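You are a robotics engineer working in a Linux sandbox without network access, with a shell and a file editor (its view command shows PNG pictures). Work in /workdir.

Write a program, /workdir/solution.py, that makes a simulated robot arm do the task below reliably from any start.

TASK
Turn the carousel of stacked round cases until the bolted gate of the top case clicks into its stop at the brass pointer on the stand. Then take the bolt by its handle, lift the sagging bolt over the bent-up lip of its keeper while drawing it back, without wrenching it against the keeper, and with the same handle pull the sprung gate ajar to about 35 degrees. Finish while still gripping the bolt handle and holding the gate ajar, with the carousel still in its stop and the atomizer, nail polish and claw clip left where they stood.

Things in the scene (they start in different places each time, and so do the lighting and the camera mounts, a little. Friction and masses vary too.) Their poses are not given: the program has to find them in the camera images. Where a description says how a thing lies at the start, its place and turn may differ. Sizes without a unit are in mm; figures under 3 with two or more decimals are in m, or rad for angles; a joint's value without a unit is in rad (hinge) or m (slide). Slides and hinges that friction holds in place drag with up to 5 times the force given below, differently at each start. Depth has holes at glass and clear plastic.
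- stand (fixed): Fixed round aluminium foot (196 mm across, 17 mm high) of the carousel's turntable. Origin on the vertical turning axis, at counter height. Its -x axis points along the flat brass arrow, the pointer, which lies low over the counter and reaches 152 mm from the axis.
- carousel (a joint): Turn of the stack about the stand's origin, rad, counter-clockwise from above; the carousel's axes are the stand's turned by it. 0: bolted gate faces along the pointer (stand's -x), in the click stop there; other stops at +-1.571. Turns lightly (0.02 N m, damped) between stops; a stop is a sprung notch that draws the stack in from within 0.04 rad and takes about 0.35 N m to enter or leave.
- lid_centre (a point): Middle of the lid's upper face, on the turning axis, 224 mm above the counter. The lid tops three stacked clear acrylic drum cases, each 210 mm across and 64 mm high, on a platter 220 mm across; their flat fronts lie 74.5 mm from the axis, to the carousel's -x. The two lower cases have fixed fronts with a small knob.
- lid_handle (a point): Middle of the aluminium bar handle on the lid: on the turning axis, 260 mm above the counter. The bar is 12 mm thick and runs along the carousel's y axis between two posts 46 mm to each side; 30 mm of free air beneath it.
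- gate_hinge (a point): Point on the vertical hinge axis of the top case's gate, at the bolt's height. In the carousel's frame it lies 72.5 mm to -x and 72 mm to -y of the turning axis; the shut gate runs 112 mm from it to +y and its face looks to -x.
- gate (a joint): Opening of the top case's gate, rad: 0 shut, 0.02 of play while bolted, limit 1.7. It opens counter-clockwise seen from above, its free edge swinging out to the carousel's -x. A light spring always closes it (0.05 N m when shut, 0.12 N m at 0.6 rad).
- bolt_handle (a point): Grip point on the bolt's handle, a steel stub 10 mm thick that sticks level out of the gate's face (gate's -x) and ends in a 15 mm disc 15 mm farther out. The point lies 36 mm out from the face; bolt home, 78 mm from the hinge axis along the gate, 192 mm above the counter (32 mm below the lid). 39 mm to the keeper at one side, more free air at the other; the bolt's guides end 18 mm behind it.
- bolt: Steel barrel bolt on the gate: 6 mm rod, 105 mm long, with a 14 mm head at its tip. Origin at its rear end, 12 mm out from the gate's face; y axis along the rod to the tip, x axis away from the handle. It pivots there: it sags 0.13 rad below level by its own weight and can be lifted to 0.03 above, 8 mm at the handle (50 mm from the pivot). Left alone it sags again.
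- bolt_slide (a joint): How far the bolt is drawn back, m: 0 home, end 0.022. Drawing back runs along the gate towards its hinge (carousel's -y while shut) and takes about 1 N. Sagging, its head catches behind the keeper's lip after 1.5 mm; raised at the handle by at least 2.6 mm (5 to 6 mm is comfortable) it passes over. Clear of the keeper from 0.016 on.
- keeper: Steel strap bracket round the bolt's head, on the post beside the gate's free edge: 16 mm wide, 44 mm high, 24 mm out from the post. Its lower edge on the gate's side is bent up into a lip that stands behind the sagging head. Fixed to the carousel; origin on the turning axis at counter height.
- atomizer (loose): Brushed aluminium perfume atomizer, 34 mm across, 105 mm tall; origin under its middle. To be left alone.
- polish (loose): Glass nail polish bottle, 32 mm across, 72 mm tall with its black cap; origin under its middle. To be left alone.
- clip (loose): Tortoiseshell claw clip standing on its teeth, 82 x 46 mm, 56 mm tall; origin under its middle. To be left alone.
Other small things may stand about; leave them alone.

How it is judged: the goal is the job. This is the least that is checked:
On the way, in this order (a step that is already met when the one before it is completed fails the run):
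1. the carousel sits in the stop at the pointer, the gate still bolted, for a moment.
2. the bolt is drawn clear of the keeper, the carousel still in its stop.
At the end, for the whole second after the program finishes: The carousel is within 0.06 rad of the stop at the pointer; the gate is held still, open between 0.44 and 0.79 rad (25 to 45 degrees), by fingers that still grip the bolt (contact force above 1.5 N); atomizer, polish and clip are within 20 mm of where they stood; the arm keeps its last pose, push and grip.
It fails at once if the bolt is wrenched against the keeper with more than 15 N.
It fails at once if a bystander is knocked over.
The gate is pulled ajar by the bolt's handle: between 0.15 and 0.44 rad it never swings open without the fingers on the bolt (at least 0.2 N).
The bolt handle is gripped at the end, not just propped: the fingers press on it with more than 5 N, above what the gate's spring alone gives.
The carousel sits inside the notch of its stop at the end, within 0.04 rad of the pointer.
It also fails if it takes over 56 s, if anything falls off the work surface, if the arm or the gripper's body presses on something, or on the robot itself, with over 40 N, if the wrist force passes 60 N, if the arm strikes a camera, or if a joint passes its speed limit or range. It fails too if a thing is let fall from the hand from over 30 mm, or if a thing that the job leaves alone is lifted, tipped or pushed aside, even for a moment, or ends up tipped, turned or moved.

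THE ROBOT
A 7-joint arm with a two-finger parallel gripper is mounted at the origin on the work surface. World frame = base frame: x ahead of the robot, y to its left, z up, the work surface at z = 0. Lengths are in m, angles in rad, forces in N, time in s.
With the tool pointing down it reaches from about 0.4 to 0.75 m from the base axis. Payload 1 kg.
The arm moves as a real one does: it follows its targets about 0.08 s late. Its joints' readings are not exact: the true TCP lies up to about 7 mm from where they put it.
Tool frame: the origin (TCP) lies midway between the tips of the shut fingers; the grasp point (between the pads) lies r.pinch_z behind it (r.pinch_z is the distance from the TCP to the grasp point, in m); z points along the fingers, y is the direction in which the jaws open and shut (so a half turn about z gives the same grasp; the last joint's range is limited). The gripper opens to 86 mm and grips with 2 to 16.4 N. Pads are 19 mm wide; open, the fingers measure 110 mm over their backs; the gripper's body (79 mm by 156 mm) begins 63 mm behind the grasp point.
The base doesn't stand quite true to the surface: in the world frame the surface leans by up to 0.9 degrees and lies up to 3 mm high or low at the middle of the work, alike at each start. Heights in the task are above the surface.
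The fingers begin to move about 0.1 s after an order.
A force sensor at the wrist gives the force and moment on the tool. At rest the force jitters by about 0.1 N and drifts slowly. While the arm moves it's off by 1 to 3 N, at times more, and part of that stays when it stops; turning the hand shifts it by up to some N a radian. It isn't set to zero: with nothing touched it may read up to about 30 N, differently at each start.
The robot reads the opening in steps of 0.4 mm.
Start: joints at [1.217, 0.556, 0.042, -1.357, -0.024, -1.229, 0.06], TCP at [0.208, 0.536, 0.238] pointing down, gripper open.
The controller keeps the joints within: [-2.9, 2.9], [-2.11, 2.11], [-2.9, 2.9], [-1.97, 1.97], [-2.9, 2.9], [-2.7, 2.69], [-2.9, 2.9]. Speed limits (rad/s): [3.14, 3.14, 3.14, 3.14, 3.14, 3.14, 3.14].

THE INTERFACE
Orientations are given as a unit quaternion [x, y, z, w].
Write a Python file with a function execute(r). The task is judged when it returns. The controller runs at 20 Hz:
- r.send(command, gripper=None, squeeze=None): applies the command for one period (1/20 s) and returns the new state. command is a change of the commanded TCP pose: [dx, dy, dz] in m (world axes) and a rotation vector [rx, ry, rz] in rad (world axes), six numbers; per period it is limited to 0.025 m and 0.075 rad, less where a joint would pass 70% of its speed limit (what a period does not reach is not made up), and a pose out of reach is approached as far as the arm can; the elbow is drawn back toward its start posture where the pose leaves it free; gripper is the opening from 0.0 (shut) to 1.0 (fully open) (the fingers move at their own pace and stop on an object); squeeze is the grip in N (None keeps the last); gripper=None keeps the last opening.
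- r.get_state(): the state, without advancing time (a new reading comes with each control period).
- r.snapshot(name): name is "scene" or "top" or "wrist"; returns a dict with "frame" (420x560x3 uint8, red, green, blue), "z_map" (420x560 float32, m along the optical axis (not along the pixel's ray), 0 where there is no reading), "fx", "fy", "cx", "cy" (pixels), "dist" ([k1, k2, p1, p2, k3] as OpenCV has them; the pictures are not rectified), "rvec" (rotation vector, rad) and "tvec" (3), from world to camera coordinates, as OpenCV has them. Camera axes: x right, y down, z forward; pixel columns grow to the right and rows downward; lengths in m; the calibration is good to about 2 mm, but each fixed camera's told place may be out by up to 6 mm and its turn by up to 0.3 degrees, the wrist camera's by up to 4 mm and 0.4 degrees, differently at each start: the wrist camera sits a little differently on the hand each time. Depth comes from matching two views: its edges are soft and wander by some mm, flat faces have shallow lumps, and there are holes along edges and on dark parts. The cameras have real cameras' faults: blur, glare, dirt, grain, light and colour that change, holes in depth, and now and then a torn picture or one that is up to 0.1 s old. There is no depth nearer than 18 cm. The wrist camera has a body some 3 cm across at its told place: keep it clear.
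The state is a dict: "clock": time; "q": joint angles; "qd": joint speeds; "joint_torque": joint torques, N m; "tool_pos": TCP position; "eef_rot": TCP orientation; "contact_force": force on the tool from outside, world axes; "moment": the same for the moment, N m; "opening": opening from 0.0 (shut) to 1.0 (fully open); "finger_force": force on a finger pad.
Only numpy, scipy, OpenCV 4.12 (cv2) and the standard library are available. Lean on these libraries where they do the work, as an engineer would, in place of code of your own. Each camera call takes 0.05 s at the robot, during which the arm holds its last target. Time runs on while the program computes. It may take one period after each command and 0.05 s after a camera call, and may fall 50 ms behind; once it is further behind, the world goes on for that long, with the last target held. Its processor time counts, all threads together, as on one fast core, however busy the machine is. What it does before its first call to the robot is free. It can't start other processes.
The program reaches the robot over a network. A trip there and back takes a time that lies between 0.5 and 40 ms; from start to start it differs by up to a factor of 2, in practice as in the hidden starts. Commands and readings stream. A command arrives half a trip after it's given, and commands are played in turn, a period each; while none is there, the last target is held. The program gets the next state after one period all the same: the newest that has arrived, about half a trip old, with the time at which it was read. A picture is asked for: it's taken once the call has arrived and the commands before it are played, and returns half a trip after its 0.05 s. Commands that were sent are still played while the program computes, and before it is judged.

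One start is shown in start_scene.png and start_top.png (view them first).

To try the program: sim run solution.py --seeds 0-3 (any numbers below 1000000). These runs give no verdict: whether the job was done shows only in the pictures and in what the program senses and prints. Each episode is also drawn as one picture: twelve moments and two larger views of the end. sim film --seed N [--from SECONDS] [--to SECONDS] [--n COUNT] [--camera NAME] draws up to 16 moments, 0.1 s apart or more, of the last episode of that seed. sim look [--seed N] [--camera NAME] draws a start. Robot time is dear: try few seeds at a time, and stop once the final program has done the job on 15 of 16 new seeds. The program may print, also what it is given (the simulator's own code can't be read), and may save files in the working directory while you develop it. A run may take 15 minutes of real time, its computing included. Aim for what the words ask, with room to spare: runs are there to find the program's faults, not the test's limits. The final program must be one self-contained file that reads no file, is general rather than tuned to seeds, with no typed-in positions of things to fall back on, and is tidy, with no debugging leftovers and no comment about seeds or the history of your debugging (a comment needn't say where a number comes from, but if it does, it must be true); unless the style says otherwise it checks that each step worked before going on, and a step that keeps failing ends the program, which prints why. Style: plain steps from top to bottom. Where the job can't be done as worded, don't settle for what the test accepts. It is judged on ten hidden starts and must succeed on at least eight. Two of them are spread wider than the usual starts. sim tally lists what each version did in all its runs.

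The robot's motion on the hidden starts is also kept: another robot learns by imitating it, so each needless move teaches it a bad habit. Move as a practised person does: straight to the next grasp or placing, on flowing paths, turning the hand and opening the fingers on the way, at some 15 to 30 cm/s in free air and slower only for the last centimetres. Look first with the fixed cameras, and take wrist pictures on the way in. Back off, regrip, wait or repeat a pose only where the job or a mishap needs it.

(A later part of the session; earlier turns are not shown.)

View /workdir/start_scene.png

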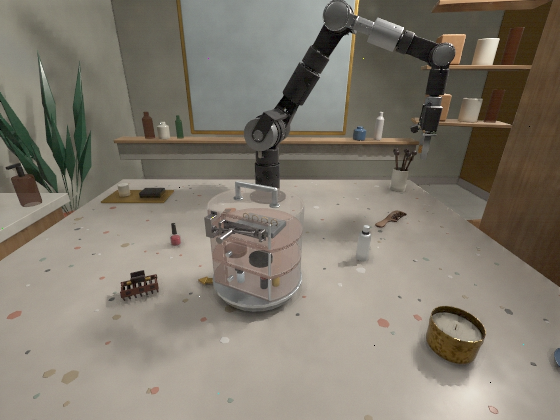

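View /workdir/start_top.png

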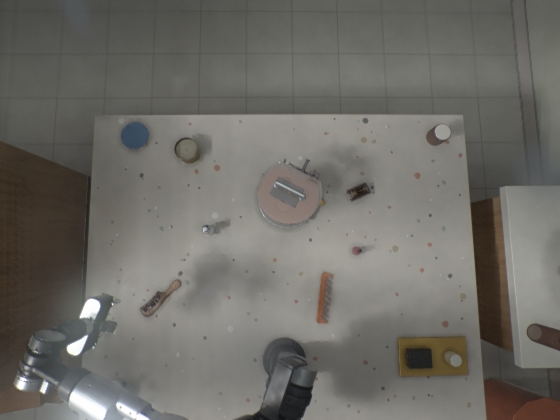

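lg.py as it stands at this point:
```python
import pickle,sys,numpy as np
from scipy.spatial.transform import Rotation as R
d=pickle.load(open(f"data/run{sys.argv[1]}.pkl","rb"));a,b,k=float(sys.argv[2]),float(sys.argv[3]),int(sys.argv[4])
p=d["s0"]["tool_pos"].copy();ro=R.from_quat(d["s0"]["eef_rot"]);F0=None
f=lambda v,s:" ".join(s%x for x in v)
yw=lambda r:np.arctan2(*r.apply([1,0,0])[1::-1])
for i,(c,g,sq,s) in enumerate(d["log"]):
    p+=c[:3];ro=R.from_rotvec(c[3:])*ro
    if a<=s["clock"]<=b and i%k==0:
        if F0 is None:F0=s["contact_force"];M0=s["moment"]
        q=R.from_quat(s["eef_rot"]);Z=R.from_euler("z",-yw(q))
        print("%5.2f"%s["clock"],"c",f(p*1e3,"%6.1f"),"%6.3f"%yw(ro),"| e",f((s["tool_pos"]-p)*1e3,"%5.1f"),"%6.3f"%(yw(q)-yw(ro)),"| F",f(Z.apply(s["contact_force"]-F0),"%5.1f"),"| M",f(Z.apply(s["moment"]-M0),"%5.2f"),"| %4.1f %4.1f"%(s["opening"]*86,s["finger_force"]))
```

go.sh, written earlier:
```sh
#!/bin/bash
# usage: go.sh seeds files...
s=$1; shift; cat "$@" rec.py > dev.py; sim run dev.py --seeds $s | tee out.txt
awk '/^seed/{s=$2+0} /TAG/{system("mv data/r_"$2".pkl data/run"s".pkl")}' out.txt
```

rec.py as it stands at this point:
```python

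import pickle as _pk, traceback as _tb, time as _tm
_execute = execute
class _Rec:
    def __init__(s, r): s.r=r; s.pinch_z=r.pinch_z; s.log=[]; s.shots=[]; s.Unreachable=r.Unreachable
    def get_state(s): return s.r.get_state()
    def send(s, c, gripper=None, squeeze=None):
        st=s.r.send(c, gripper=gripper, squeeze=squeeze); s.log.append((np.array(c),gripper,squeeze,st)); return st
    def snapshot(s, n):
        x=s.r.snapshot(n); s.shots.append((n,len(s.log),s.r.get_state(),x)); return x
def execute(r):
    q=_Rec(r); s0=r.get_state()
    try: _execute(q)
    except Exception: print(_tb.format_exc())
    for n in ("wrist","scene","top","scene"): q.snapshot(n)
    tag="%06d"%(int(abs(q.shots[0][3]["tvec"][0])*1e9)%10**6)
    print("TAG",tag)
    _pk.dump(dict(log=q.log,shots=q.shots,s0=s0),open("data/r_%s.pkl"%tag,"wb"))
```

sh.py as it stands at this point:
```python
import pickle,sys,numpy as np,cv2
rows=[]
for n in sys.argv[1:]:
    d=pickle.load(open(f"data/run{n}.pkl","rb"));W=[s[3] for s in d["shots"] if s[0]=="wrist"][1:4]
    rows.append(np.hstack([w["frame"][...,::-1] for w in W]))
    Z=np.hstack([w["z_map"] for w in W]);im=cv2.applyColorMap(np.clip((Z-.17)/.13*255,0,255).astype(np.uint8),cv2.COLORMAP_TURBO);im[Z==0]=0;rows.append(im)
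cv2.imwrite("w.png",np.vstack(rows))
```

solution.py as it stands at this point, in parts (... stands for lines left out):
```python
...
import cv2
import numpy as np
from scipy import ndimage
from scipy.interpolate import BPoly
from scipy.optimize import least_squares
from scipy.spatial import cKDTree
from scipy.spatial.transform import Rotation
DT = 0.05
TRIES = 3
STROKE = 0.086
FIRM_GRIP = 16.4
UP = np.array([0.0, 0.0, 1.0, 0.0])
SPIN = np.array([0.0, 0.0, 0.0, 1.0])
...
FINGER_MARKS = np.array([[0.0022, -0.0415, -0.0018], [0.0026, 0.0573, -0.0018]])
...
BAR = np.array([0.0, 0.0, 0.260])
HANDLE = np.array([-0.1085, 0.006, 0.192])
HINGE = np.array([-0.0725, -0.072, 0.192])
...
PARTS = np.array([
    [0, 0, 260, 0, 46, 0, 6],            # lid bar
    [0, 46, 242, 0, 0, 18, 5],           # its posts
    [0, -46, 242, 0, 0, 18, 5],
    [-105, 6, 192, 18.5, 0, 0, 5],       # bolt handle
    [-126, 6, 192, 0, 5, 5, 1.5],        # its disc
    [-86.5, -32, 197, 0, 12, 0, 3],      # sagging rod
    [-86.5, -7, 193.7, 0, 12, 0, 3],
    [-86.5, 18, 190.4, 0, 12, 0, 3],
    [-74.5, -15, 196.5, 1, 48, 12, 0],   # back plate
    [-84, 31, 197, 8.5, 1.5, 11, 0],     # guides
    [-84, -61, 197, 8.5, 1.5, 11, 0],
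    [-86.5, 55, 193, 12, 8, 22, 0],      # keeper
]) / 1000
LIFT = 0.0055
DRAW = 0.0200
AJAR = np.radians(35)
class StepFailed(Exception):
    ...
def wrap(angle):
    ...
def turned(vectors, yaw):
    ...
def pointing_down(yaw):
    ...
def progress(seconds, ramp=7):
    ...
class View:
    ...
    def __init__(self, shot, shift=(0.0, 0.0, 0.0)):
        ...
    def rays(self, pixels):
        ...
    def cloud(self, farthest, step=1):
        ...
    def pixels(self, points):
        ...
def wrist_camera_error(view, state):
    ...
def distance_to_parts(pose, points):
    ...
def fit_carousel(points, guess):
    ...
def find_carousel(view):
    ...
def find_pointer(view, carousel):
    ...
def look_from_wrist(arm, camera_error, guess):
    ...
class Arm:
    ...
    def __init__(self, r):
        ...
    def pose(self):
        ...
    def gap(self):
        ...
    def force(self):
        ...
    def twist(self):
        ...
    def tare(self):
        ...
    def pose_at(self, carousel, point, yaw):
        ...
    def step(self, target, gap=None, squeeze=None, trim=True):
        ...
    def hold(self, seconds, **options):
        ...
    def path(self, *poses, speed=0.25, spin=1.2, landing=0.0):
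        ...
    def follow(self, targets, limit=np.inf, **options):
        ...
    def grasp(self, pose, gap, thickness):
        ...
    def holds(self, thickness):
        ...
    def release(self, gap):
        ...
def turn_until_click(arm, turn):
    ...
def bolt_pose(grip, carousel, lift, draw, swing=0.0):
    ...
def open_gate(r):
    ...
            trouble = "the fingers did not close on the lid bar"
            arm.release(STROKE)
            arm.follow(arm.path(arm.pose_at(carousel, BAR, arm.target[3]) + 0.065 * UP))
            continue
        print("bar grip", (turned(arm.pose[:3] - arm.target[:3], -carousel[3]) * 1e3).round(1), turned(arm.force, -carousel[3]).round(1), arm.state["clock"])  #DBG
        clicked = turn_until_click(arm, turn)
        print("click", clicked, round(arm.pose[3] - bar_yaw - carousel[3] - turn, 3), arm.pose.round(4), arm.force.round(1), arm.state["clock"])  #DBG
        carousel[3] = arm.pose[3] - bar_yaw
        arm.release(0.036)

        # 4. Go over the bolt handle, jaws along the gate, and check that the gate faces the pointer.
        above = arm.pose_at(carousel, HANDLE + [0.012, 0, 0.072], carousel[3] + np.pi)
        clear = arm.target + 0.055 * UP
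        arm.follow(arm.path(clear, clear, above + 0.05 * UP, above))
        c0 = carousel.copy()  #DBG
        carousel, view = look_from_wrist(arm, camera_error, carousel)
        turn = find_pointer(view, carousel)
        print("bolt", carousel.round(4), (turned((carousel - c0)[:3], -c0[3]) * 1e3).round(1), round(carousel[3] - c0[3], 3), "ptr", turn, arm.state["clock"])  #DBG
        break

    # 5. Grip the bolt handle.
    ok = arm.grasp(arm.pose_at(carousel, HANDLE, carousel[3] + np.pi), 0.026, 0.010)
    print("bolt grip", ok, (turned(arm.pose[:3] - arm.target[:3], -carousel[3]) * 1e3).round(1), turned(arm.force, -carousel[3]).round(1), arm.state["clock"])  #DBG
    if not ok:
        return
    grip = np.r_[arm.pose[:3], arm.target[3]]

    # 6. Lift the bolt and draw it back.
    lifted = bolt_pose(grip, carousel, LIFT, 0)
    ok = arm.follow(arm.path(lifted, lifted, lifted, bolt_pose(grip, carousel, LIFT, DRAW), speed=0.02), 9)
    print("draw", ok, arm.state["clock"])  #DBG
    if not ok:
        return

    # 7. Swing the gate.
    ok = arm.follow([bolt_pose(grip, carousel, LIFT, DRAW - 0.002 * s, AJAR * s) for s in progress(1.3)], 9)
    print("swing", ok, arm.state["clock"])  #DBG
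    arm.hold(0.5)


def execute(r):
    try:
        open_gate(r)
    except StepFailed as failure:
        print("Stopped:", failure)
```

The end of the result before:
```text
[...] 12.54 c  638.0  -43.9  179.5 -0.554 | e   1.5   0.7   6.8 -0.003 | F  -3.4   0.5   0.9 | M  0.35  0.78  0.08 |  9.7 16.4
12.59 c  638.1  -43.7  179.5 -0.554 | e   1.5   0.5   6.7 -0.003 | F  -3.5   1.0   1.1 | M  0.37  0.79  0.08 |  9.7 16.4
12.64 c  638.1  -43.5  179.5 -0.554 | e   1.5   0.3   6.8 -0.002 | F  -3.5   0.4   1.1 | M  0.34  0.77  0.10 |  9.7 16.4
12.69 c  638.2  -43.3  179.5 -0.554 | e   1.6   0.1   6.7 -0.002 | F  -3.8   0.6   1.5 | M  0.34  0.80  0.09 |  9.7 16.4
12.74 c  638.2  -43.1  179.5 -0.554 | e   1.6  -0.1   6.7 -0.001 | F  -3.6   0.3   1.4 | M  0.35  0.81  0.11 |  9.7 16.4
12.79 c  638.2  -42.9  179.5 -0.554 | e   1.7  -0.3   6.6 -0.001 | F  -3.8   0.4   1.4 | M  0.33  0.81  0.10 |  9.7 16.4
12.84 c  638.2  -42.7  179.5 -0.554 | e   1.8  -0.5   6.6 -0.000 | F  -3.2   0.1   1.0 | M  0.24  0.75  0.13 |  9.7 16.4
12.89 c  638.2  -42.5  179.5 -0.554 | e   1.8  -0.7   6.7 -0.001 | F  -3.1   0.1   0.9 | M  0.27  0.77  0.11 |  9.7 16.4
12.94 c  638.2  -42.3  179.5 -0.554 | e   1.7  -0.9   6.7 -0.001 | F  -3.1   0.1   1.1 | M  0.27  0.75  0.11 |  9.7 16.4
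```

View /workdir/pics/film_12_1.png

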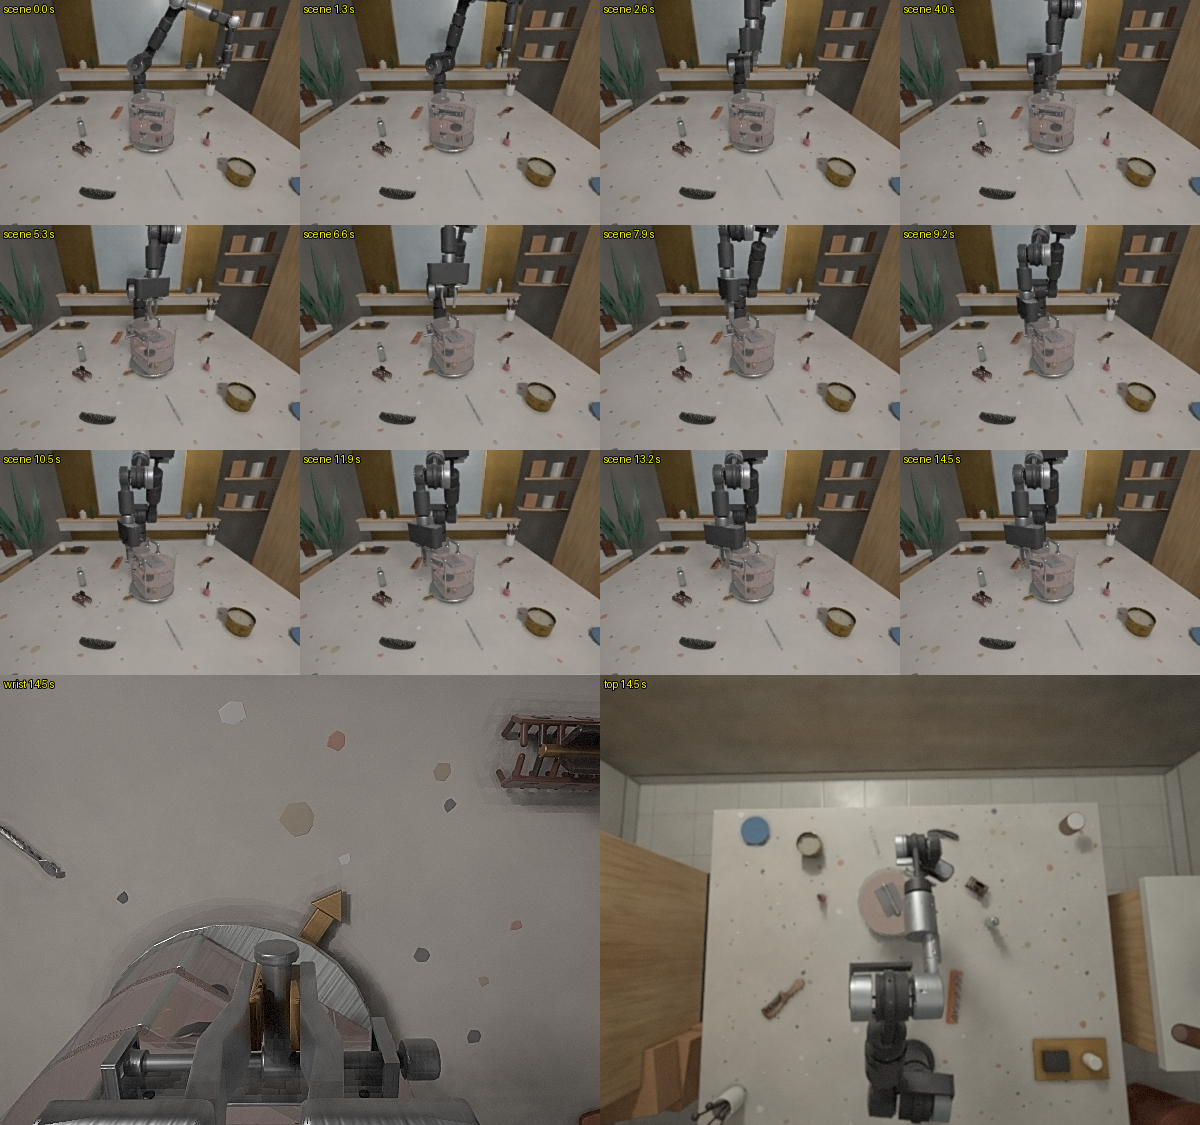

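```bash
cd /workdir; python3 lg.py 2 4.1 4.2 1; python3 lg.py 2 4.1 6.3 1 | tail -22
python3 - <<'E'
s=open('solution.py').read()
s=s.replace('''        carousel[3] = arm.pose[3] - bar_yaw
''','''        r.snapshot("scene"); arm.hold(.3, trim=False); r.snapshot("scene")  #DBG
        carousel[3] = arm.pose[3] - bar_yaw
''')
s=s.replace('''        c0 = carousel.copy()  #DBG''','''        c0 = carousel.copy(); r.snapshot("scene")  #DBG''')
s=s.replace('''    grip = np.r_[arm.pose[:3], arm.target[3]]
''','''    grip = np.r_[arm.pose[:3], arm.target[3]]
    r.snapshot("scene")  #DBG
''')
s=s.replace('''    print("draw", ok, arm.state["clock"])''','''    print("draw", ok, arm.state["clock"]); r.snapshot("scene"); r.snapshot("wrist")''')
s=s.replace("    arm.hold(0.5)\n","    arm.hold(0.3, trim=False)\n")
open('solution.py','w').write(s)
s=open('rec.py').read()
s=s.replace('''    for n in ("wrist"''','''    A=np.array([q.send(np.zeros(6))["tool_pos"] for _ in range(20)])
    print("after end: moved mm",(np.ptp(A,axis=0)*1e3).round(2),"grip",q.log[-1][3]["finger_force"])
    for n in ("wrist"''')
open('rec.py','w').write(s)
E
cat > gt.py <<'E'
import pickle,sys
from solution import *
np.set_printoptions(precision=3,suppress=True,linewidth=160)
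out=[]
for n in sys.argv[1:]:
    d=pickle.load(open(f"data/run{n}.pkl","rb"));S=[s for s in d["shots"] if s[0]=="scene"]
    v=View(S[0][3]);p,_=find_carousel(v);t=find_pointer(v,p)
    S=[s for s in S if s[1]>0]
    def strip(s):
        a=p[3]+t+np.pi+np.pi/4+np.arange(-.2,.2,.002)[None];z=np.arange(.135,.035,-.001)[:,None]
        P=p[:3]+np.dstack([.102*np.cos(a)+0*z,.102*np.sin(a)+0*z,z+0*a]);w=View(s[3])
        return cv2.remap(w.rgb,w.pixels(P),None,cv2.INTER_CUBIC)
    I=[strip(s) for s in S]
    pr=[ndimage.gaussian_filter1d(np.log(i.mean(2)+5).reshape(5,20,-1).mean(1),5,order=1) for i in I]
    k=[s[1] for s in d["shots"] if s[0]=="wrist"][2]
    ri=int(np.argmin([abs(s[1]-k) for s in S]));ref=pr[ri][:,60:140].astype(np.float32)
    res=[cv2.matchTemplate(x.astype(np.float32),ref,cv2.TM_CCOEFF_NORMED)[0] for x in pr]
    print(n," ".join("%5.1fs %+.3f(%.2f)"%(s[2]["clock"],(m.argmax()-60)*.002,m.max()) for s,m in zip(S,res)))
    out.append(np.vstack(I)[...,::-1])
h=max(len(o) for o in out);cv2.imwrite("t.png",np.hstack([np.pad(o,((0,h-len(o)),(0,4),(0,0))) for o in out]))
E
./go.sh 3-6 solution.py; python3 gt.py 3 4 5 6
```

View /workdir/t.png

```text
 4.12 c  580.2   -0.9  242.5  1.445 | e   1.8   3.0   6.7  0.004 | F   0.0   0.0   0.0 | M  0.00  0.00  0.00 | 35.9  0.0
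 4.17 c  580.2   -1.2  242.5  1.445 | e   1.8   3.8   6.4  0.005 | F   0.3   0.4  -0.4 | M -0.01 -0.02 -0.02 | 35.9  0.0
 5.22 c  580.2   -1.7  242.7  0.838 | e   1.9   1.0   5.5  0.073 | F   1.1  -0.5  -1.9 | M -0.10 -0.31  0.13 | 11.8 16.4
 5.27 c  580.2   -1.7  242.7  0.793 | e   2.0   0.9   5.5  0.073 | F   1.6  -0.8  -1.1 | M -0.12 -0.32  0.13 | 11.8 16.4
 5.32 c  580.2   -1.7  242.7  0.748 | e   2.1   0.8   5.5  0.072 | F   1.8  -0.6  -2.0 | M -0.14 -0.31  0.14 | 11.8 16.4
 5.37 c  580.2   -1.7  242.7  0.710 | e   2.2   0.8   5.5  0.066 | F   1.5  -0.1  -1.7 | M -0.14 -0.32  0.11 | 11.8 16.4
 5.42 c  580.2   -1.7  242.7  0.677 | e   2.2   0.7   5.4  0.057 | F   1.2   0.2  -1.1 | M -0.16 -0.33  0.10 | 11.8 16.4
 5.47 c  580.2   -1.7  242.7  0.649 | e   2.3   0.6   5.5  0.049 | F   1.2  -0.7  -1.2 | M -0.12 -0.35  0.05 | 11.8 16.4
 5.52 c  580.2   -1.7  242.7  0.626 | e   2.4   0.6   5.4  0.042 | F   0.8  -0.3  -0.8 | M -0.13 -0.35  0.06 | 11.8 16.4
 5.57 c  580.2   -1.7  242.7  0.606 | e   2.4   0.5   5.5  0.037 | F   1.4  -0.2  -1.1 | M -0.15 -0.36  0.06 | 11.8 16.4
 5.62 c  580.2   -1.7  242.7  0.589 | e   2.4   0.5   5.4  0.035 | F   1.3  -0.6  -1.0 | M -0.14 -0.37  0.17 | 11.8 16.5
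 5.67 c  580.2   -1.7  242.7  0.574 | e   2.4   0.5   5.5  0.034 | F   1.2  -1.1  -1.6 | M -0.17 -0.35  0.31 | 11.8 16.8
 5.72 c  580.2   -1.7  242.7  0.561 | e   2.4   0.5   5.5  0.033 | F   1.3  -1.1  -1.1 | M -0.15 -0.35  0.40 | 11.8 17.1
 5.77 c  580.2   -1.7  242.7  0.549 | e   2.4   0.5   5.5  0.031 | F   1.5  -1.7  -1.6 | M -0.22 -0.44  0.43 | 12.2 17.5
 5.82 c  580.2   -1.7  242.7  0.536 | e   2.4   0.5   5.5  0.029 | F   1.9  -1.8  -3.6 | M -0.29 -0.50  0.45 | 12.2 17.8
 5.87 c  580.2   -1.7  242.7  0.524 | e   2.3   0.5   5.5  0.026 | F   2.1  -2.1  -3.9 | M -0.27 -0.58  0.45 | 12.2 17.9
 5.92 c  580.2   -1.7  242.7  0.511 | e   2.4   0.4   5.5  0.023 | F   2.2  -1.9  -3.9 | M -0.30 -0.64  0.41 | 12.2 17.5
 5.97 c  580.2   -1.7  242.6  0.499 | e   2.4   0.3   5.6  0.018 | F   2.5  -1.9  -4.9 | M -0.39 -0.67  0.28 | 11.8 16.7
 6.02 c  580.2   -1.7  242.6  0.517 | e   2.5   0.2   5.6 -0.021 | F   3.6  -2.1  -5.0 | M -0.39 -0.71 -0.13 | 11.8 16.3
 6.07 c  580.2   -1.7  242.6  0.517 | e   2.4   0.2   5.6 -0.021 | F   3.6  -1.9  -5.4 | M -0.35 -0.85 -0.15 | 11.8 16.4
 6.12 c  580.2   -1.7  242.6  0.517 | e   2.4   0.2   5.6 -0.011 | F   3.1  -2.6  -5.2 | M -0.45 -0.77  0.03 | 11.8 16.4
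 6.17 c  580.2   -1.7  242.6  0.517 | e  -0.1   0.1   5.9 -0.009 | F  -1.7   0.5   0.6 | M  0.07  0.01 -0.02 | 14.7  0.0
 6.22 c  580.2   -1.7  242.6  0.517 | e  -0.4   0.0   6.2 -0.007 | F  -2.0   0.1   0.2 | M  0.07  0.02 -0.01 | 21.5  0.0
 6.27 c  580.2   -1.7  243.1  0.517 | e   1.0   0.5   5.3 -0.004 | F   0.1  -1.5   0.3 | M  0.01 -0.17 -0.01 | 29.8  0.0
seed 3: ran (15.25 s, 0.11 s of it while the program computed)
  peaks (forces smoothed over 0.04 s; joint_speed as a share of its limit): {'wrist_N': 6.3, 'joint_speed': 0.31}
  printed:
    fixed [ 4.611e-01  1.260e-01 -1.100e-03  3.020e+00] 668 -0.628 cam [-0.8  1.3  1.9]
    bar [ 4.561e-01  1.267e-01 -1.600e-03 -3.263e+00] 2.4167
    bar grip [ 0.1 -0.1 -0.7] [ 0.  -0.1  0.1] 3.825
    click True 0.002 [0.4564 0.1265 0.2463 0.8234] [ 3.2  1.6 -2.4] 5.075
    bolt [ 0.4575  0.128   0.     -3.8807] [-0.1 -1.8  1.6] -0.008 ptr -0.008726646259971648 7.6167
    bolt grip True [ 0.6 -0.2 -1.4] [-0.7 -0.4 -1.1] 9.025
    draw True 10.5833
    swing True 12.3583
    after end: moved mm [0.14 3.23 0.06] grip 16.43623173236847
    TAG 667749
seed 4: ran (15.92 s, 0.06 s of it while the program computed)
  peaks (forces smoothed over 0.04 s; joint_speed as a share of its limit): {'wrist_N': 7.22, 'joint_speed': 0.31}
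  printed:
    fixed [0.4888 0.0637 0.008  2.7646] 728 -0.969 cam [-0.9  1.3 -3.1]
    bar [ 4.8200e-01  6.5900e-02 -2.4000e-03 -3.5168e+00] 2.6667
    bar grip [ 0.2  0.3 -1.2] [1.  0.3 0.7] 4.125
    click True -0.016 [0.4818 0.0653 0.245  0.2105] [ 1.5  2.3 -3.7] 5.825
    bolt [ 4.8320e-01  6.6700e-02 -9.0000e-04 -4.4646e+00] [ 0.5 -1.3  1.5] 0.024 ptr -0.017453292519943295 8.3583
    bolt grip True [ 0.3 -0.  -1.1] [-0.1 -0.4 -2. ] 9.775
    draw True 11.3333
    swing True 13.1
    after end: moved mm [1.19 2.43 0.2 ] grip 16.49453267455101
    TAG 731411
seed 5: ran (15.92 s, 0.05 s of it while the program computed)
  peaks (forces smoothed over 0.04 s; joint_speed as a share of its limit): {'wrist_N': 9.17, 'joint_speed': 0.32}
  printed:
    fixed [ 0.614  -0.0217  0.0026  2.3365] 861 -0.611 cam [-4.   0.1 -0.1]
    bar [ 6.0950e-01 -1.6900e-02 -5.0000e-04 -3.9612e+00] 3.1167
    bar grip [ 0.2  0.5 -2.2] [1.8 0.6 1. ] 4.5333
    click True -0.015 [ 0.6088 -0.0172  0.2458  0.1253] [-0.6  1.6 -1.7] 5.8333
    bolt [ 6.1170e-01 -1.6100e-02  5.0000e-04 -4.5578e+00] [ 0.5 -2.2  1.1] 0.013 ptr -0.008726646259971648 8.3833
    bolt grip True [ 0.6 -0.4 -2.1] [-0.3 -1.6 -2.1] 9.8
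    draw True 11.3167
    swing True 13.0917
    after end: moved mm [1.54 3.11 0.18] grip 16.55550770602531
    TAG 730050
seed 6: ran (16.46 s, 0.07 s of it while the program computed)
  peaks (forces smoothed over 0.04 s; joint_speed as a share of its limit): {'wrist_N': 7.18, 'joint_speed': 0.32}
  printed:
    fixed [ 0.6066  0.0535  0.004  -3.3932] 1173 -1.187 cam [-0.4  0.4  2.7]
    bar [ 6.0230e-01  5.6100e-02  3.0000e-04 -3.3907e+00] 2.9333
    bar grip [ 0.5  1.  -0.6] [ 2.1 -0.   0.9] 4.35
    click True -0.032 [0.6012 0.0555 0.2481 0.1032] [ 0.3 -0.4 -0. ] 6.35
    bolt [ 6.0330e-01  5.6100e-02  1.5000e-03 -4.5929e+00] [-0.1 -1.   1.2] -0.0 ptr -0.008726646259971648 8.875
    bolt grip True [ 0.6 -0.6 -1.5] [-0.6 -1.5 -2. ] 10.2833
    draw True 11.85
    swing True 13.625
    after end: moved mm [1.61 2.84 0.15] grip 16.44906610250473
    TAG 481983
seed 3 drawn, picture: /workdir/pics/film_16_3.png
seed 4 drawn, picture: /workdir/pics/film_16_4.png
seed 5 drawn, picture: /workdir/pics/film_16_5.png
seed 6 drawn, picture: /workdir/pics/film_16_6.png
4 run
3   5.1s -0.020(0.94)   5.5s +0.000(1.00)   7.5s +0.000(1.00)   9.1s -0.002(0.99)  10.7s +0.000(0.99)  13.8s -0.002(0.97)  13.9s -0.002(0.97)
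4   5.9s -0.024(0.95)   6.2s -0.004(0.94)   8.3s +0.000(1.00)   9.8s -0.002(0.99)  11.4s +0.002(0.98)  14.5s -0.002(0.97)  14.6s -0.002(0.97)
5   5.9s -0.022(0.76)   6.3s -0.002(0.94)   8.3s +0.000(1.00)   9.9s +0.000(0.92)  11.4s +0.000(0.94)  14.5s +0.002(0.94)  14.6s +0.000(0.95)
6   6.4s -0.020(0.80)   6.8s +0.000(0.96)   8.8s +0.000(1.00)  10.3s +0.000(0.97)  11.9s -0.002(0.93)  15.0s +0.000(0.97)  15.2s +0.000(0.98)
```

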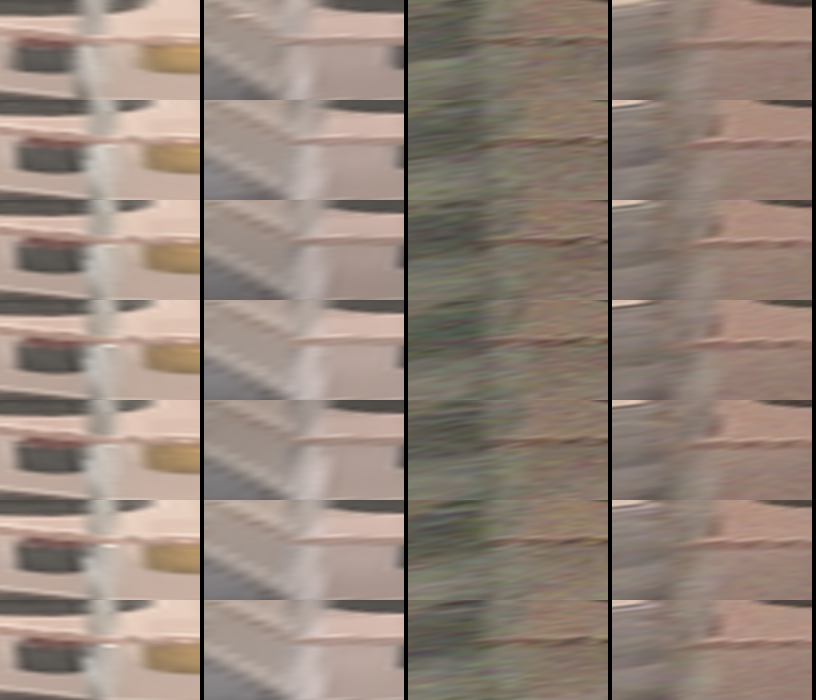

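```bash
cd /workdir; python3 lg.py 5 9.4 15 2; python3 - <<'E'
import pickle,numpy as np
np.set_printoptions(precision=1,suppress=True,linewidth=170)
for n in (5,):
  d=pickle.load(open(f"data/run{n}.pkl","rb"));L=d["log"];q0=L[-1][3]["q"];print(d["s0"]["tool_pos"]*1e3)
  for c,g,s,st in L[-100::3]: print("%.2f"%st["clock"],(st["q"]-q0)*1e3,st["joint_torque"])
E
```

```text
 9.45 c  620.9 -124.6  174.5 -1.416 | e   1.6   0.5   6.2  0.000 | F   0.0   0.0   0.0 | M  0.00  0.00  0.00 | 25.8  0.0
 9.55 c  620.9 -124.7  174.7 -1.416 | e   1.3   0.5   4.6 -0.000 | F  -0.1   0.1  -0.0 | M -0.02 -0.00 -0.02 | 25.8  0.0
 9.65 c  621.0 -124.7  175.3 -1.416 | e   1.1   0.5   3.0 -0.000 | F   0.2   0.5   0.5 | M -0.02  0.00 -0.02 | 23.0  0.0
 9.75 c  621.0 -124.7  175.3 -1.416 | e   2.0   1.0   3.2  0.002 | F   0.5   2.0  -1.5 | M  0.20 -0.01  0.09 |  9.7 16.1
 9.92 c  621.0 -124.7  175.4 -1.416 | e   1.8   1.1   4.3  0.001 | F   0.1   2.3  -3.5 | M  0.23 -0.02  0.05 |  9.7 16.4
10.02 c  620.9 -124.8  176.2 -1.416 | e   1.7   1.2   4.3  0.001 | F   0.2   2.2  -3.6 | M  0.18 -0.04  0.05 |  9.7 16.4
10.12 c  621.0 -124.6  177.8 -1.416 | e   1.5   1.1   4.3  0.001 | F  -0.1   2.0  -3.9 | M  0.10  0.04  0.08 |  9.7 16.4
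10.22 c  622.3 -124.3  178.8 -1.416 | e   0.2   0.8   5.1  0.000 | F   0.1   2.3  -3.6 | M  0.18  0.04  0.09 |  9.7 16.4
10.32 c  624.4 -124.0  178.8 -1.416 | e  -2.1   0.6   5.4 -0.000 | F   0.5   1.9  -3.6 | M  0.18 -0.06  0.06 |  9.7 16.4
10.42 c  627.1 -123.7  178.8 -1.416 | e  -4.5  -0.0   7.0 -0.000 | F  -0.4  -0.8  -3.7 | M -0.38  0.05  0.12 |  9.7 16.4
10.52 c  630.1 -123.1  178.2 -1.416 | e  -4.0  -0.0   9.3 -0.001 | F  -0.7  -2.1  -6.3 | M -0.43  0.09  0.12 |  9.7 16.4
10.62 c  632.4 -122.7  177.3 -1.416 | e  -1.5   0.3   9.7 -0.000 | F  -1.1  -1.2  -3.5 | M -0.43  0.17  0.12 |  9.7 16.4
10.72 c  634.0 -122.4  176.6 -1.416 | e   0.4   0.6   9.5  0.000 | F  -1.0  -1.2  -1.4 | M -0.34  0.18  0.10 |  9.7 16.4
10.82 c  635.2 -122.2  176.2 -1.416 | e   1.2   0.7   9.0  0.000 | F  -1.5  -1.5  -0.2 | M -0.29  0.25  0.13 |  9.7 16.4
10.92 c  636.5 -121.9  176.0 -1.416 | e   1.4   0.7   8.7  0.000 | F  -1.6  -1.7   1.0 | M -0.26  0.25  0.13 |  9.7 16.4
11.02 c  637.9 -121.7  176.0 -1.416 | e   1.2   0.6   8.2  0.000 | F  -1.6  -1.9   1.1 | M -0.25  0.27  0.14 |  9.7 16.4
11.12 c  639.4 -121.4  176.1 -1.416 | e   1.1   0.5   7.6  0.000 | F  -1.5  -1.2   1.6 | M -0.22  0.26  0.15 |  9.7 16.4
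11.22 c  640.2 -121.3  176.3 -1.416 | e   1.5   0.6   7.1 -0.000 | F  -1.5  -1.3   1.1 | M -0.21  0.24  0.14 |  9.7 16.4
11.32 c  640.4 -121.2  176.6 -1.416 | e   1.8   0.6   6.7 -0.000 | F  -1.7  -1.2   1.2 | M -0.20  0.23  0.13 |  9.7 16.4
11.54 c  640.6 -121.4  177.0 -1.412 | e   1.6   0.8   6.2 -0.004 | F  -1.5  -1.6   1.2 | M -0.22  0.26  0.12 |  9.7 16.4
11.64 c  641.7 -122.5  177.3 -1.389 | e   0.6   1.9   5.6 -0.021 | F  -2.0  -1.3   1.9 | M -0.17  0.29  0.10 |  9.7 16.4
11.74 c  643.6 -124.6  177.8 -1.348 | e  -0.0   2.6   5.8 -0.032 | F  -1.6  -1.0  -0.3 | M -0.17  0.28  0.07 |  9.7 16.4
11.84 c  645.7 -126.8  177.9 -1.303 | e  -0.2   2.9   6.5 -0.036 | F  -1.6  -0.2  -0.4 | M -0.16  0.34  0.08 |  9.7 16.4
11.94 c  647.9 -129.0  177.9 -1.258 | e  -0.2   2.9   6.4 -0.037 | F  -2.3   0.2  -0.7 | M -0.07  0.37  0.07 |  9.7 16.4
12.04 c  650.1 -131.1  177.9 -1.213 | e  -0.1   3.1   6.4 -0.037 | F  -2.6   0.2  -0.8 | M -0.04  0.37  0.08 |  9.7 16.4
12.14 c  652.4 -133.2  178.0 -1.167 | e  -0.0   3.3   6.4 -0.037 | F  -2.9   0.5   0.0 | M  0.03  0.42  0.09 |  9.7 16.4
12.24 c  654.8 -135.1  178.0 -1.122 | e   0.1   3.5   6.4 -0.037 | F  -2.4   1.1  -0.0 | M  0.07  0.44  0.09 |  9.7 16.3
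12.34 c  657.1 -137.1  178.0 -1.077 | e   0.3   3.8   6.4 -0.037 | F  -3.1   1.2  -0.3 | M  0.13  0.46  0.09 |  9.7 16.3
12.44 c  659.6 -138.9  178.0 -1.032 | e   0.4   4.2   6.3 -0.037 | F  -2.9   1.8  -0.6 | M  0.21  0.49  0.07 |  9.7 16.3
12.54 c  662.0 -140.7  178.0 -0.986 | e   0.6   4.5   6.3 -0.037 | F  -2.5   2.3  -1.1 | M  0.30  0.49  0.07 |  9.7 16.3
12.64 c  664.6 -142.5  178.1 -0.941 | e   0.7   4.9   6.3 -0.037 | F  -2.4   2.4  -1.1 | M  0.36  0.49  0.05 |  9.7 16.4
12.74 c  667.2 -144.1  178.1 -0.896 | e   0.4   4.8   6.2 -0.037 | F  -3.4   3.0  -0.6 | M  0.37  0.55  0.08 |  9.7 16.4
12.84 c  670.0 -145.4  178.1 -0.852 | e   0.1   4.7   6.2 -0.036 | F  -3.5   2.8  -0.6 | M  0.37  0.56  0.10 |  9.7 16.3
12.94 c  672.1 -146.4  178.2 -0.818 | e   0.5   4.4   6.1 -0.027 | F  -3.1   2.6  -0.4 | M  0.39  0.58  0.10 |  9.7 16.3
13.04 c  673.0 -146.8  178.2 -0.806 | e   1.2   3.8   5.9 -0.011 | F  -3.9   2.7  -0.2 | M  0.39  0.63  0.14 |  9.7 16.3
13.14 c  673.3 -146.8  178.3 -0.805 | e   1.2   3.0   6.0 -0.001 | F  -4.0   2.7  -0.3 | M  0.36  0.72  0.18 |  9.7 16.4
13.24 c  673.3 -146.8  178.3 -0.805 | e   1.4   2.9   6.1  0.001 | F  -4.3   2.4  -0.6 | M  0.31  0.72  0.20 |  9.7 16.4
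13.34 c  673.3 -146.8  178.3 -0.805 | e   1.6   2.9   6.2  0.002 | F  -4.3   2.4  -0.6 | M  0.31  0.75  0.20 |  9.7 16.4
13.44 c  673.3 -146.8  178.3 -0.805 | e   1.8   2.8   6.2  0.003 | F  -4.5   2.5  -0.7 | M  0.31  0.80  0.21 |  9.7 16.4
13.54 c  673.3 -146.8  178.3 -0.805 | e   1.5   2.2   6.3  0.003 | F  -5.5   2.7  -0.7 | M  0.38  0.92  0.24 |  9.7 16.4
13.64 c  673.3 -146.8  178.3 -0.805 | e   1.0   1.2   6.2  0.003 | F  -5.9   2.5  -0.5 | M  0.35  1.03  0.29 |  9.7 16.4
13.74 c  673.3 -146.8  178.3 -0.805 | e   0.9   1.0   6.2  0.004 | F  -5.8   2.7  -0.4 | M  0.38  1.05  0.29 |  9.7 16.5
13.84 c  673.3 -146.8  178.3 -0.805 | e   0.7   0.6   6.2  0.003 | F  -5.9   2.7  -0.4 | M  0.36  1.07  0.31 |  9.7 16.5
13.94 c  673.3 -146.8  178.3 -0.805 | e   0.6   0.4   6.1  0.003 | F  -6.3   2.6  -0.4 | M  0.36  1.10  0.33 |  9.7 16.5
14.04 c  673.3 -146.8  178.3 -0.805 | e   0.5   0.2   6.1  0.003 | F  -6.4   2.6  -0.5 | M  0.36  1.11  0.34 |  9.7 16.5
14.14 c  673.3 -146.8  178.3 -0.805 | e   0.2  -0.2   6.1  0.003 | F  -6.8   2.4  -0.3 | M  0.35  1.13  0.34 |  9.7 16.6
14.24 c  673.3 -146.8  178.3 -0.805 | e   0.2  -0.3   6.1  0.003 | F  -6.4   2.4  -0.3 | M  0.31  1.10  0.33 |  9.7 16.6
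14.34 c  673.3 -146.8  178.3 -0.805 | e   0.2  -0.3   6.1  0.003 | F  -6.5   2.6  -0.5 | M  0.33  1.11  0.34 |  9.7 16.6
[206.7 535.4 231.7]
9.25 [ 162.   -67.2 -304.7 -172.6  228.2  115.6  500.2] [ -3.7 -25.4   0.6   6.3  -1.7   0.7   0.2]
9.40 [ 156.7  -67.1 -293.6 -180.5  219.9  123.7  505.7] [ -3.6 -29.8   0.8   6.2  -1.7   0.7   0.2]
9.55 [ 151.1  -67.  -282.7 -184.2  211.7  125.4  511. ] [ -3.5 -39.8   0.8   6.2  -1.7   0.7   0.2]
9.70 [ 146.   -67.3 -271.8 -186.4  203.8  125.6  516.3] [ -3.5 -48.2   0.7   6.3  -1.7   0.4   0.2]
9.92 [ 140.4  -73.2 -259.9 -189.9  196.1  127.6  521. ] [ -3.8 -48.8   0.5   6.5  -1.9  -0.1   0.3]
10.07 [ 136.7  -77.2 -252.3 -191.8  190.   126.8  524.7] [ -3.8 -49.2   0.2   7.   -1.9  -1.1   0.3]
10.22 [ 132.3  -82.3 -243.1 -191.6  182.6  121.8  530.2] [ -4.1 -46.9   0.4  10.4  -2.   -1.1   0.3]
10.37 [ 127.5  -82.3 -232.8 -187.6  174.   113.5  536.8] [ -3.6 -36.5   0.6  14.3  -1.8  -0.8   0.3]
10.52 [ 123.2  -80.9 -221.9 -174.2  166.2  103.8  543.9] [ -3.4 -25.    1.   15.6  -1.9  -0.1   0.4]
10.67 [ 120.4  -71.7 -210.2 -157.   158.2  101.   551.5] [ -4.  -26.6   0.9  14.   -1.8  -0.1   0.4]
10.82 [ 117.4  -66.2 -201.  -148.9  151.6  100.2  557.2] [ -4.1 -25.5   0.9  13.6  -1.9  -0.1   0.4]
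10.97 [ 114.3  -63.  -192.6 -143.8  145.4   98.4  562.2] [ -4.3 -24.4   1.   13.2  -1.9  -0.2   0.3]
11.12 [ 111.1  -59.5 -184.2 -137.7  139.2   94.9  567.3] [ -4.3 -24.6   1.   13.1  -1.9  -0.2   0.4]
11.27 [ 108.1  -56.9 -176.4 -132.6  133.4   91.4  571.9] [ -4.4 -25.3   1.   12.9  -1.9  -0.2   0.4]
11.54 [ 105.2  -56.9 -170.1 -132.3  128.5   89.9  574.7] [ -4.9 -29.1   1.3  12.4  -1.9  -0.2   0.3]
11.69 [  99.   -56.8 -159.1 -130.7  120.5   86.9  560.3] [ -5.4 -28.5   1.4  13.4  -2.   -0.3  -0.1]
11.84 [  84.9  -55.9 -138.2 -122.   106.3   79.8  507.3] [ -4.7 -25.    1.1  13.6  -2.1  -0.3  -0.2]
11.99 [  70.3  -51.4 -115.9 -110.9   90.5   72.5  445.6] [ -4.8 -26.    1.   13.6  -2.2  -0.4  -0.2]
12.14 [ 56.9 -46.4 -94.6 -98.7  75.1  64.6 383.4] [ -5.  -26.1   1.   13.6  -2.3  -0.4  -0.2]
12.29 [ 44.5 -40.7 -74.2 -85.6  60.4  56.4 320.9] [ -5.2 -26.3   0.9  13.6  -2.4  -0.5  -0.2]
12.44 [ 33.  -34.4 -54.4 -71.6  46.2  47.7 258.3] [ -5.5 -26.5   0.8  13.5  -2.6  -0.5  -0.2]
12.59 [ 22.5 -27.5 -35.3 -56.5  32.6  38.5 195.5] [ -5.7 -26.7   0.7  13.5  -2.7  -0.6  -0.2]
12.74 [ 12.6 -20.  -17.2 -40.7  18.8  27.6 131.8] [ -5.7 -26.8   0.8  13.6  -2.7  -0.5  -0.2]
12.89 [  3.8 -11.7   0.1 -23.4   5.3  16.   68.8] [ -5.6 -27.2   0.8  13.6  -2.7  -0.4  -0.2]
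13.04 [-1.6 -4.7 11.6 -9.4 -4.3  6.7 23. ] [ -5.6 -28.4   0.4  13.4  -2.7  -0.3  -0.2]
13.19 [-2.1 -2.7 12.5 -4.7 -6.6  2.8 10.9] [ -5.3 -27.9  -1.3  13.9  -2.8  -0.1  -0.2]
13.34 [-2.1 -2.2 12.4 -3.5 -6.6  2.3  8.9] [ -4.2 -27.9  -5.4  14.2  -2.5   0.   -0.2]
13.49 [-1.6 -1.8 11.2 -2.6 -6.   2.   7.4] [ -2.7 -28.1  -7.6  14.4  -1.8   0.3  -0.1]
13.64 [-1.8 -1.5  8.3 -2.3 -5.7  1.1  4.9] [ -1.5 -28.   -7.5  14.6  -1.2   0.3  -0. ]
13.79 [-1.3 -1.2  6.7 -1.9 -4.9  1.   3.8] [ -0.4 -27.9  -7.8  14.7  -1.    0.2  -0. ]
13.94 [-1.4 -0.9  4.9 -1.4 -3.4  0.7  2.4] [  0.6 -27.9  -7.8  14.8  -1.    0.2  -0. ]
14.09 [-1.4 -0.6  3.4 -0.9 -1.9  0.3  1.4] [  1.6 -27.9  -7.9  14.8  -1.    0.4   0. ]
14.24 [-0.7 -0.3  1.5 -0.5 -1.2  0.1  0.7] [  0.8 -27.9  -7.8  14.8  -1.    0.4  -0. ]
14.39 [0. 0. 0. 0. 0. 0. 0.] [  0.8 -27.9  -7.8  14.8  -1.    0.3  -0. ]
```

```bash
cd /workdir; cat > t5.py <<'E'
import pickle,itertools,solution
from solution import *
np.set_printoptions(precision=3,suppress=True,linewidth=170)
S=[]
for n in range(1,7):
    d=pickle.load(open(f"data/run{n}.pkl","rb"));L=[l[3] for l in d["log"]];S+=L[::10]
    Q=np.array([s["q"] for s in L]);print(n,Q.min(0),Q.max(0),"end r",np.hypot(*L[-1]["tool_pos"][:2]))
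    sc=[s for s in d["shots"] if s[0]=="scene"];v=View(sc[0][3]);p,_=find_carousel(v);p[3]+=find_pointer(v,p)
    A=solution.PARTS;solution.PARTS=A[[0,1,2,11]]
    for s in sc[-2:]:
        v=View(s[3]);q,m=fit_carousel(v.cloud(1.2),p);print("    final",q-p,m,find_pointer(v,q))
    solution.PARTS=A
best=[]
for sg in itertools.product((1,-1),repeat=3):
    A=[];b=[]
    for s in S:
        q=s["q"];R1=Rotation.from_euler("ZY",[q[0],sg[0]*q[1]]);R2=R1*Rotation.from_euler("ZY",[q[2],sg[1]*q[3]]);R3=R2*Rotation.from_euler("ZY",[q[4],sg[2]*q[5]])
        A.append(np.c_[[0,0,1],R1.apply([0,0,1]),R2.apply([0,0,1]),R3.apply([0,0,1])]);b.append(s["tool_pos"])
    x=np.linalg.lstsq(np.vstack(A),np.hstack(b),rcond=None);best.append((x[1][0],sg,x[0]))
print(min(best,key=lambda t:t[0]))
E
python3 t5.py
```

```text
1 [-0.102  0.332 -0.294 -1.447 -0.094 -1.427 -1.059] [ 1.216  0.723  0.136 -1.202  0.179 -1.124  1.132] end r 0.6413668577728919
    final [ 0.    -0.001  0.001  0.017] 190 -0.008726646259971648
    final [ 0.     0.001 -0.003 -0.01 ] 230 -0.026179938779914945
2 [-0.197  0.321 -0.234 -1.472 -0.146 -1.463 -1.415] [ 1.216  0.841  0.194 -0.966  0.159 -1.22   0.986] end r 0.6929991561326411
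    final [ 0.002 -0.    -0.002  0.006] 250 -0.03490658503988659
    final [ 0.    -0.001 -0.001  0.009] 220 -0.008726646259971648
3 [ 0.1    0.281 -0.329 -1.637 -0.052 -1.362 -1.173] [ 1.216  0.63   0.086 -1.357  0.178 -1.048  0.85 ] end r 0.5902474318227597
    final [0. 0. 0. 0.] 0 0.008726646259971648
    final [0. 0. 0. 0.] 0 0.0
4 [-0.091  0.273 -0.384 -1.608 -0.025 -1.389 -1.068] [ 1.216  0.576  0.051 -1.357  0.196 -1.005  1.233] end r 0.5595636702796465
    final [0. 0. 0. 0.] 0 0.0
    final [0. 0. 0. 0.] 0 0.0
5 [-0.262  0.341 -0.206 -1.452 -0.145 -1.526 -0.783] [ 1.216  0.836  0.195 -0.983  0.139 -1.21   1.273] end r 0.6893673953156885
    final [-0.001  0.001  0.     0.015] 273 -0.017453292519943295
    final [ 0.002 -0.001  0.001  0.003] 273 -0.026179938779914945
6 [-0.157  0.368 -0.246 -1.409 -0.117 -1.517 -1.187] [ 1.216  0.778  0.166 -1.024  0.16  -1.171  1.404] end r 0.6648506002790046
    final [-0.001 -0.001 -0.003 -0.008] 288 0.0
    final [ 0.001 -0.002 -0.001  0.064] 264 -0.07853981633974483
(np.float64(0.11153209735698602), (1, -1, -1), array([-1.199,  0.43 ,  0.36 , -1.196]))
```

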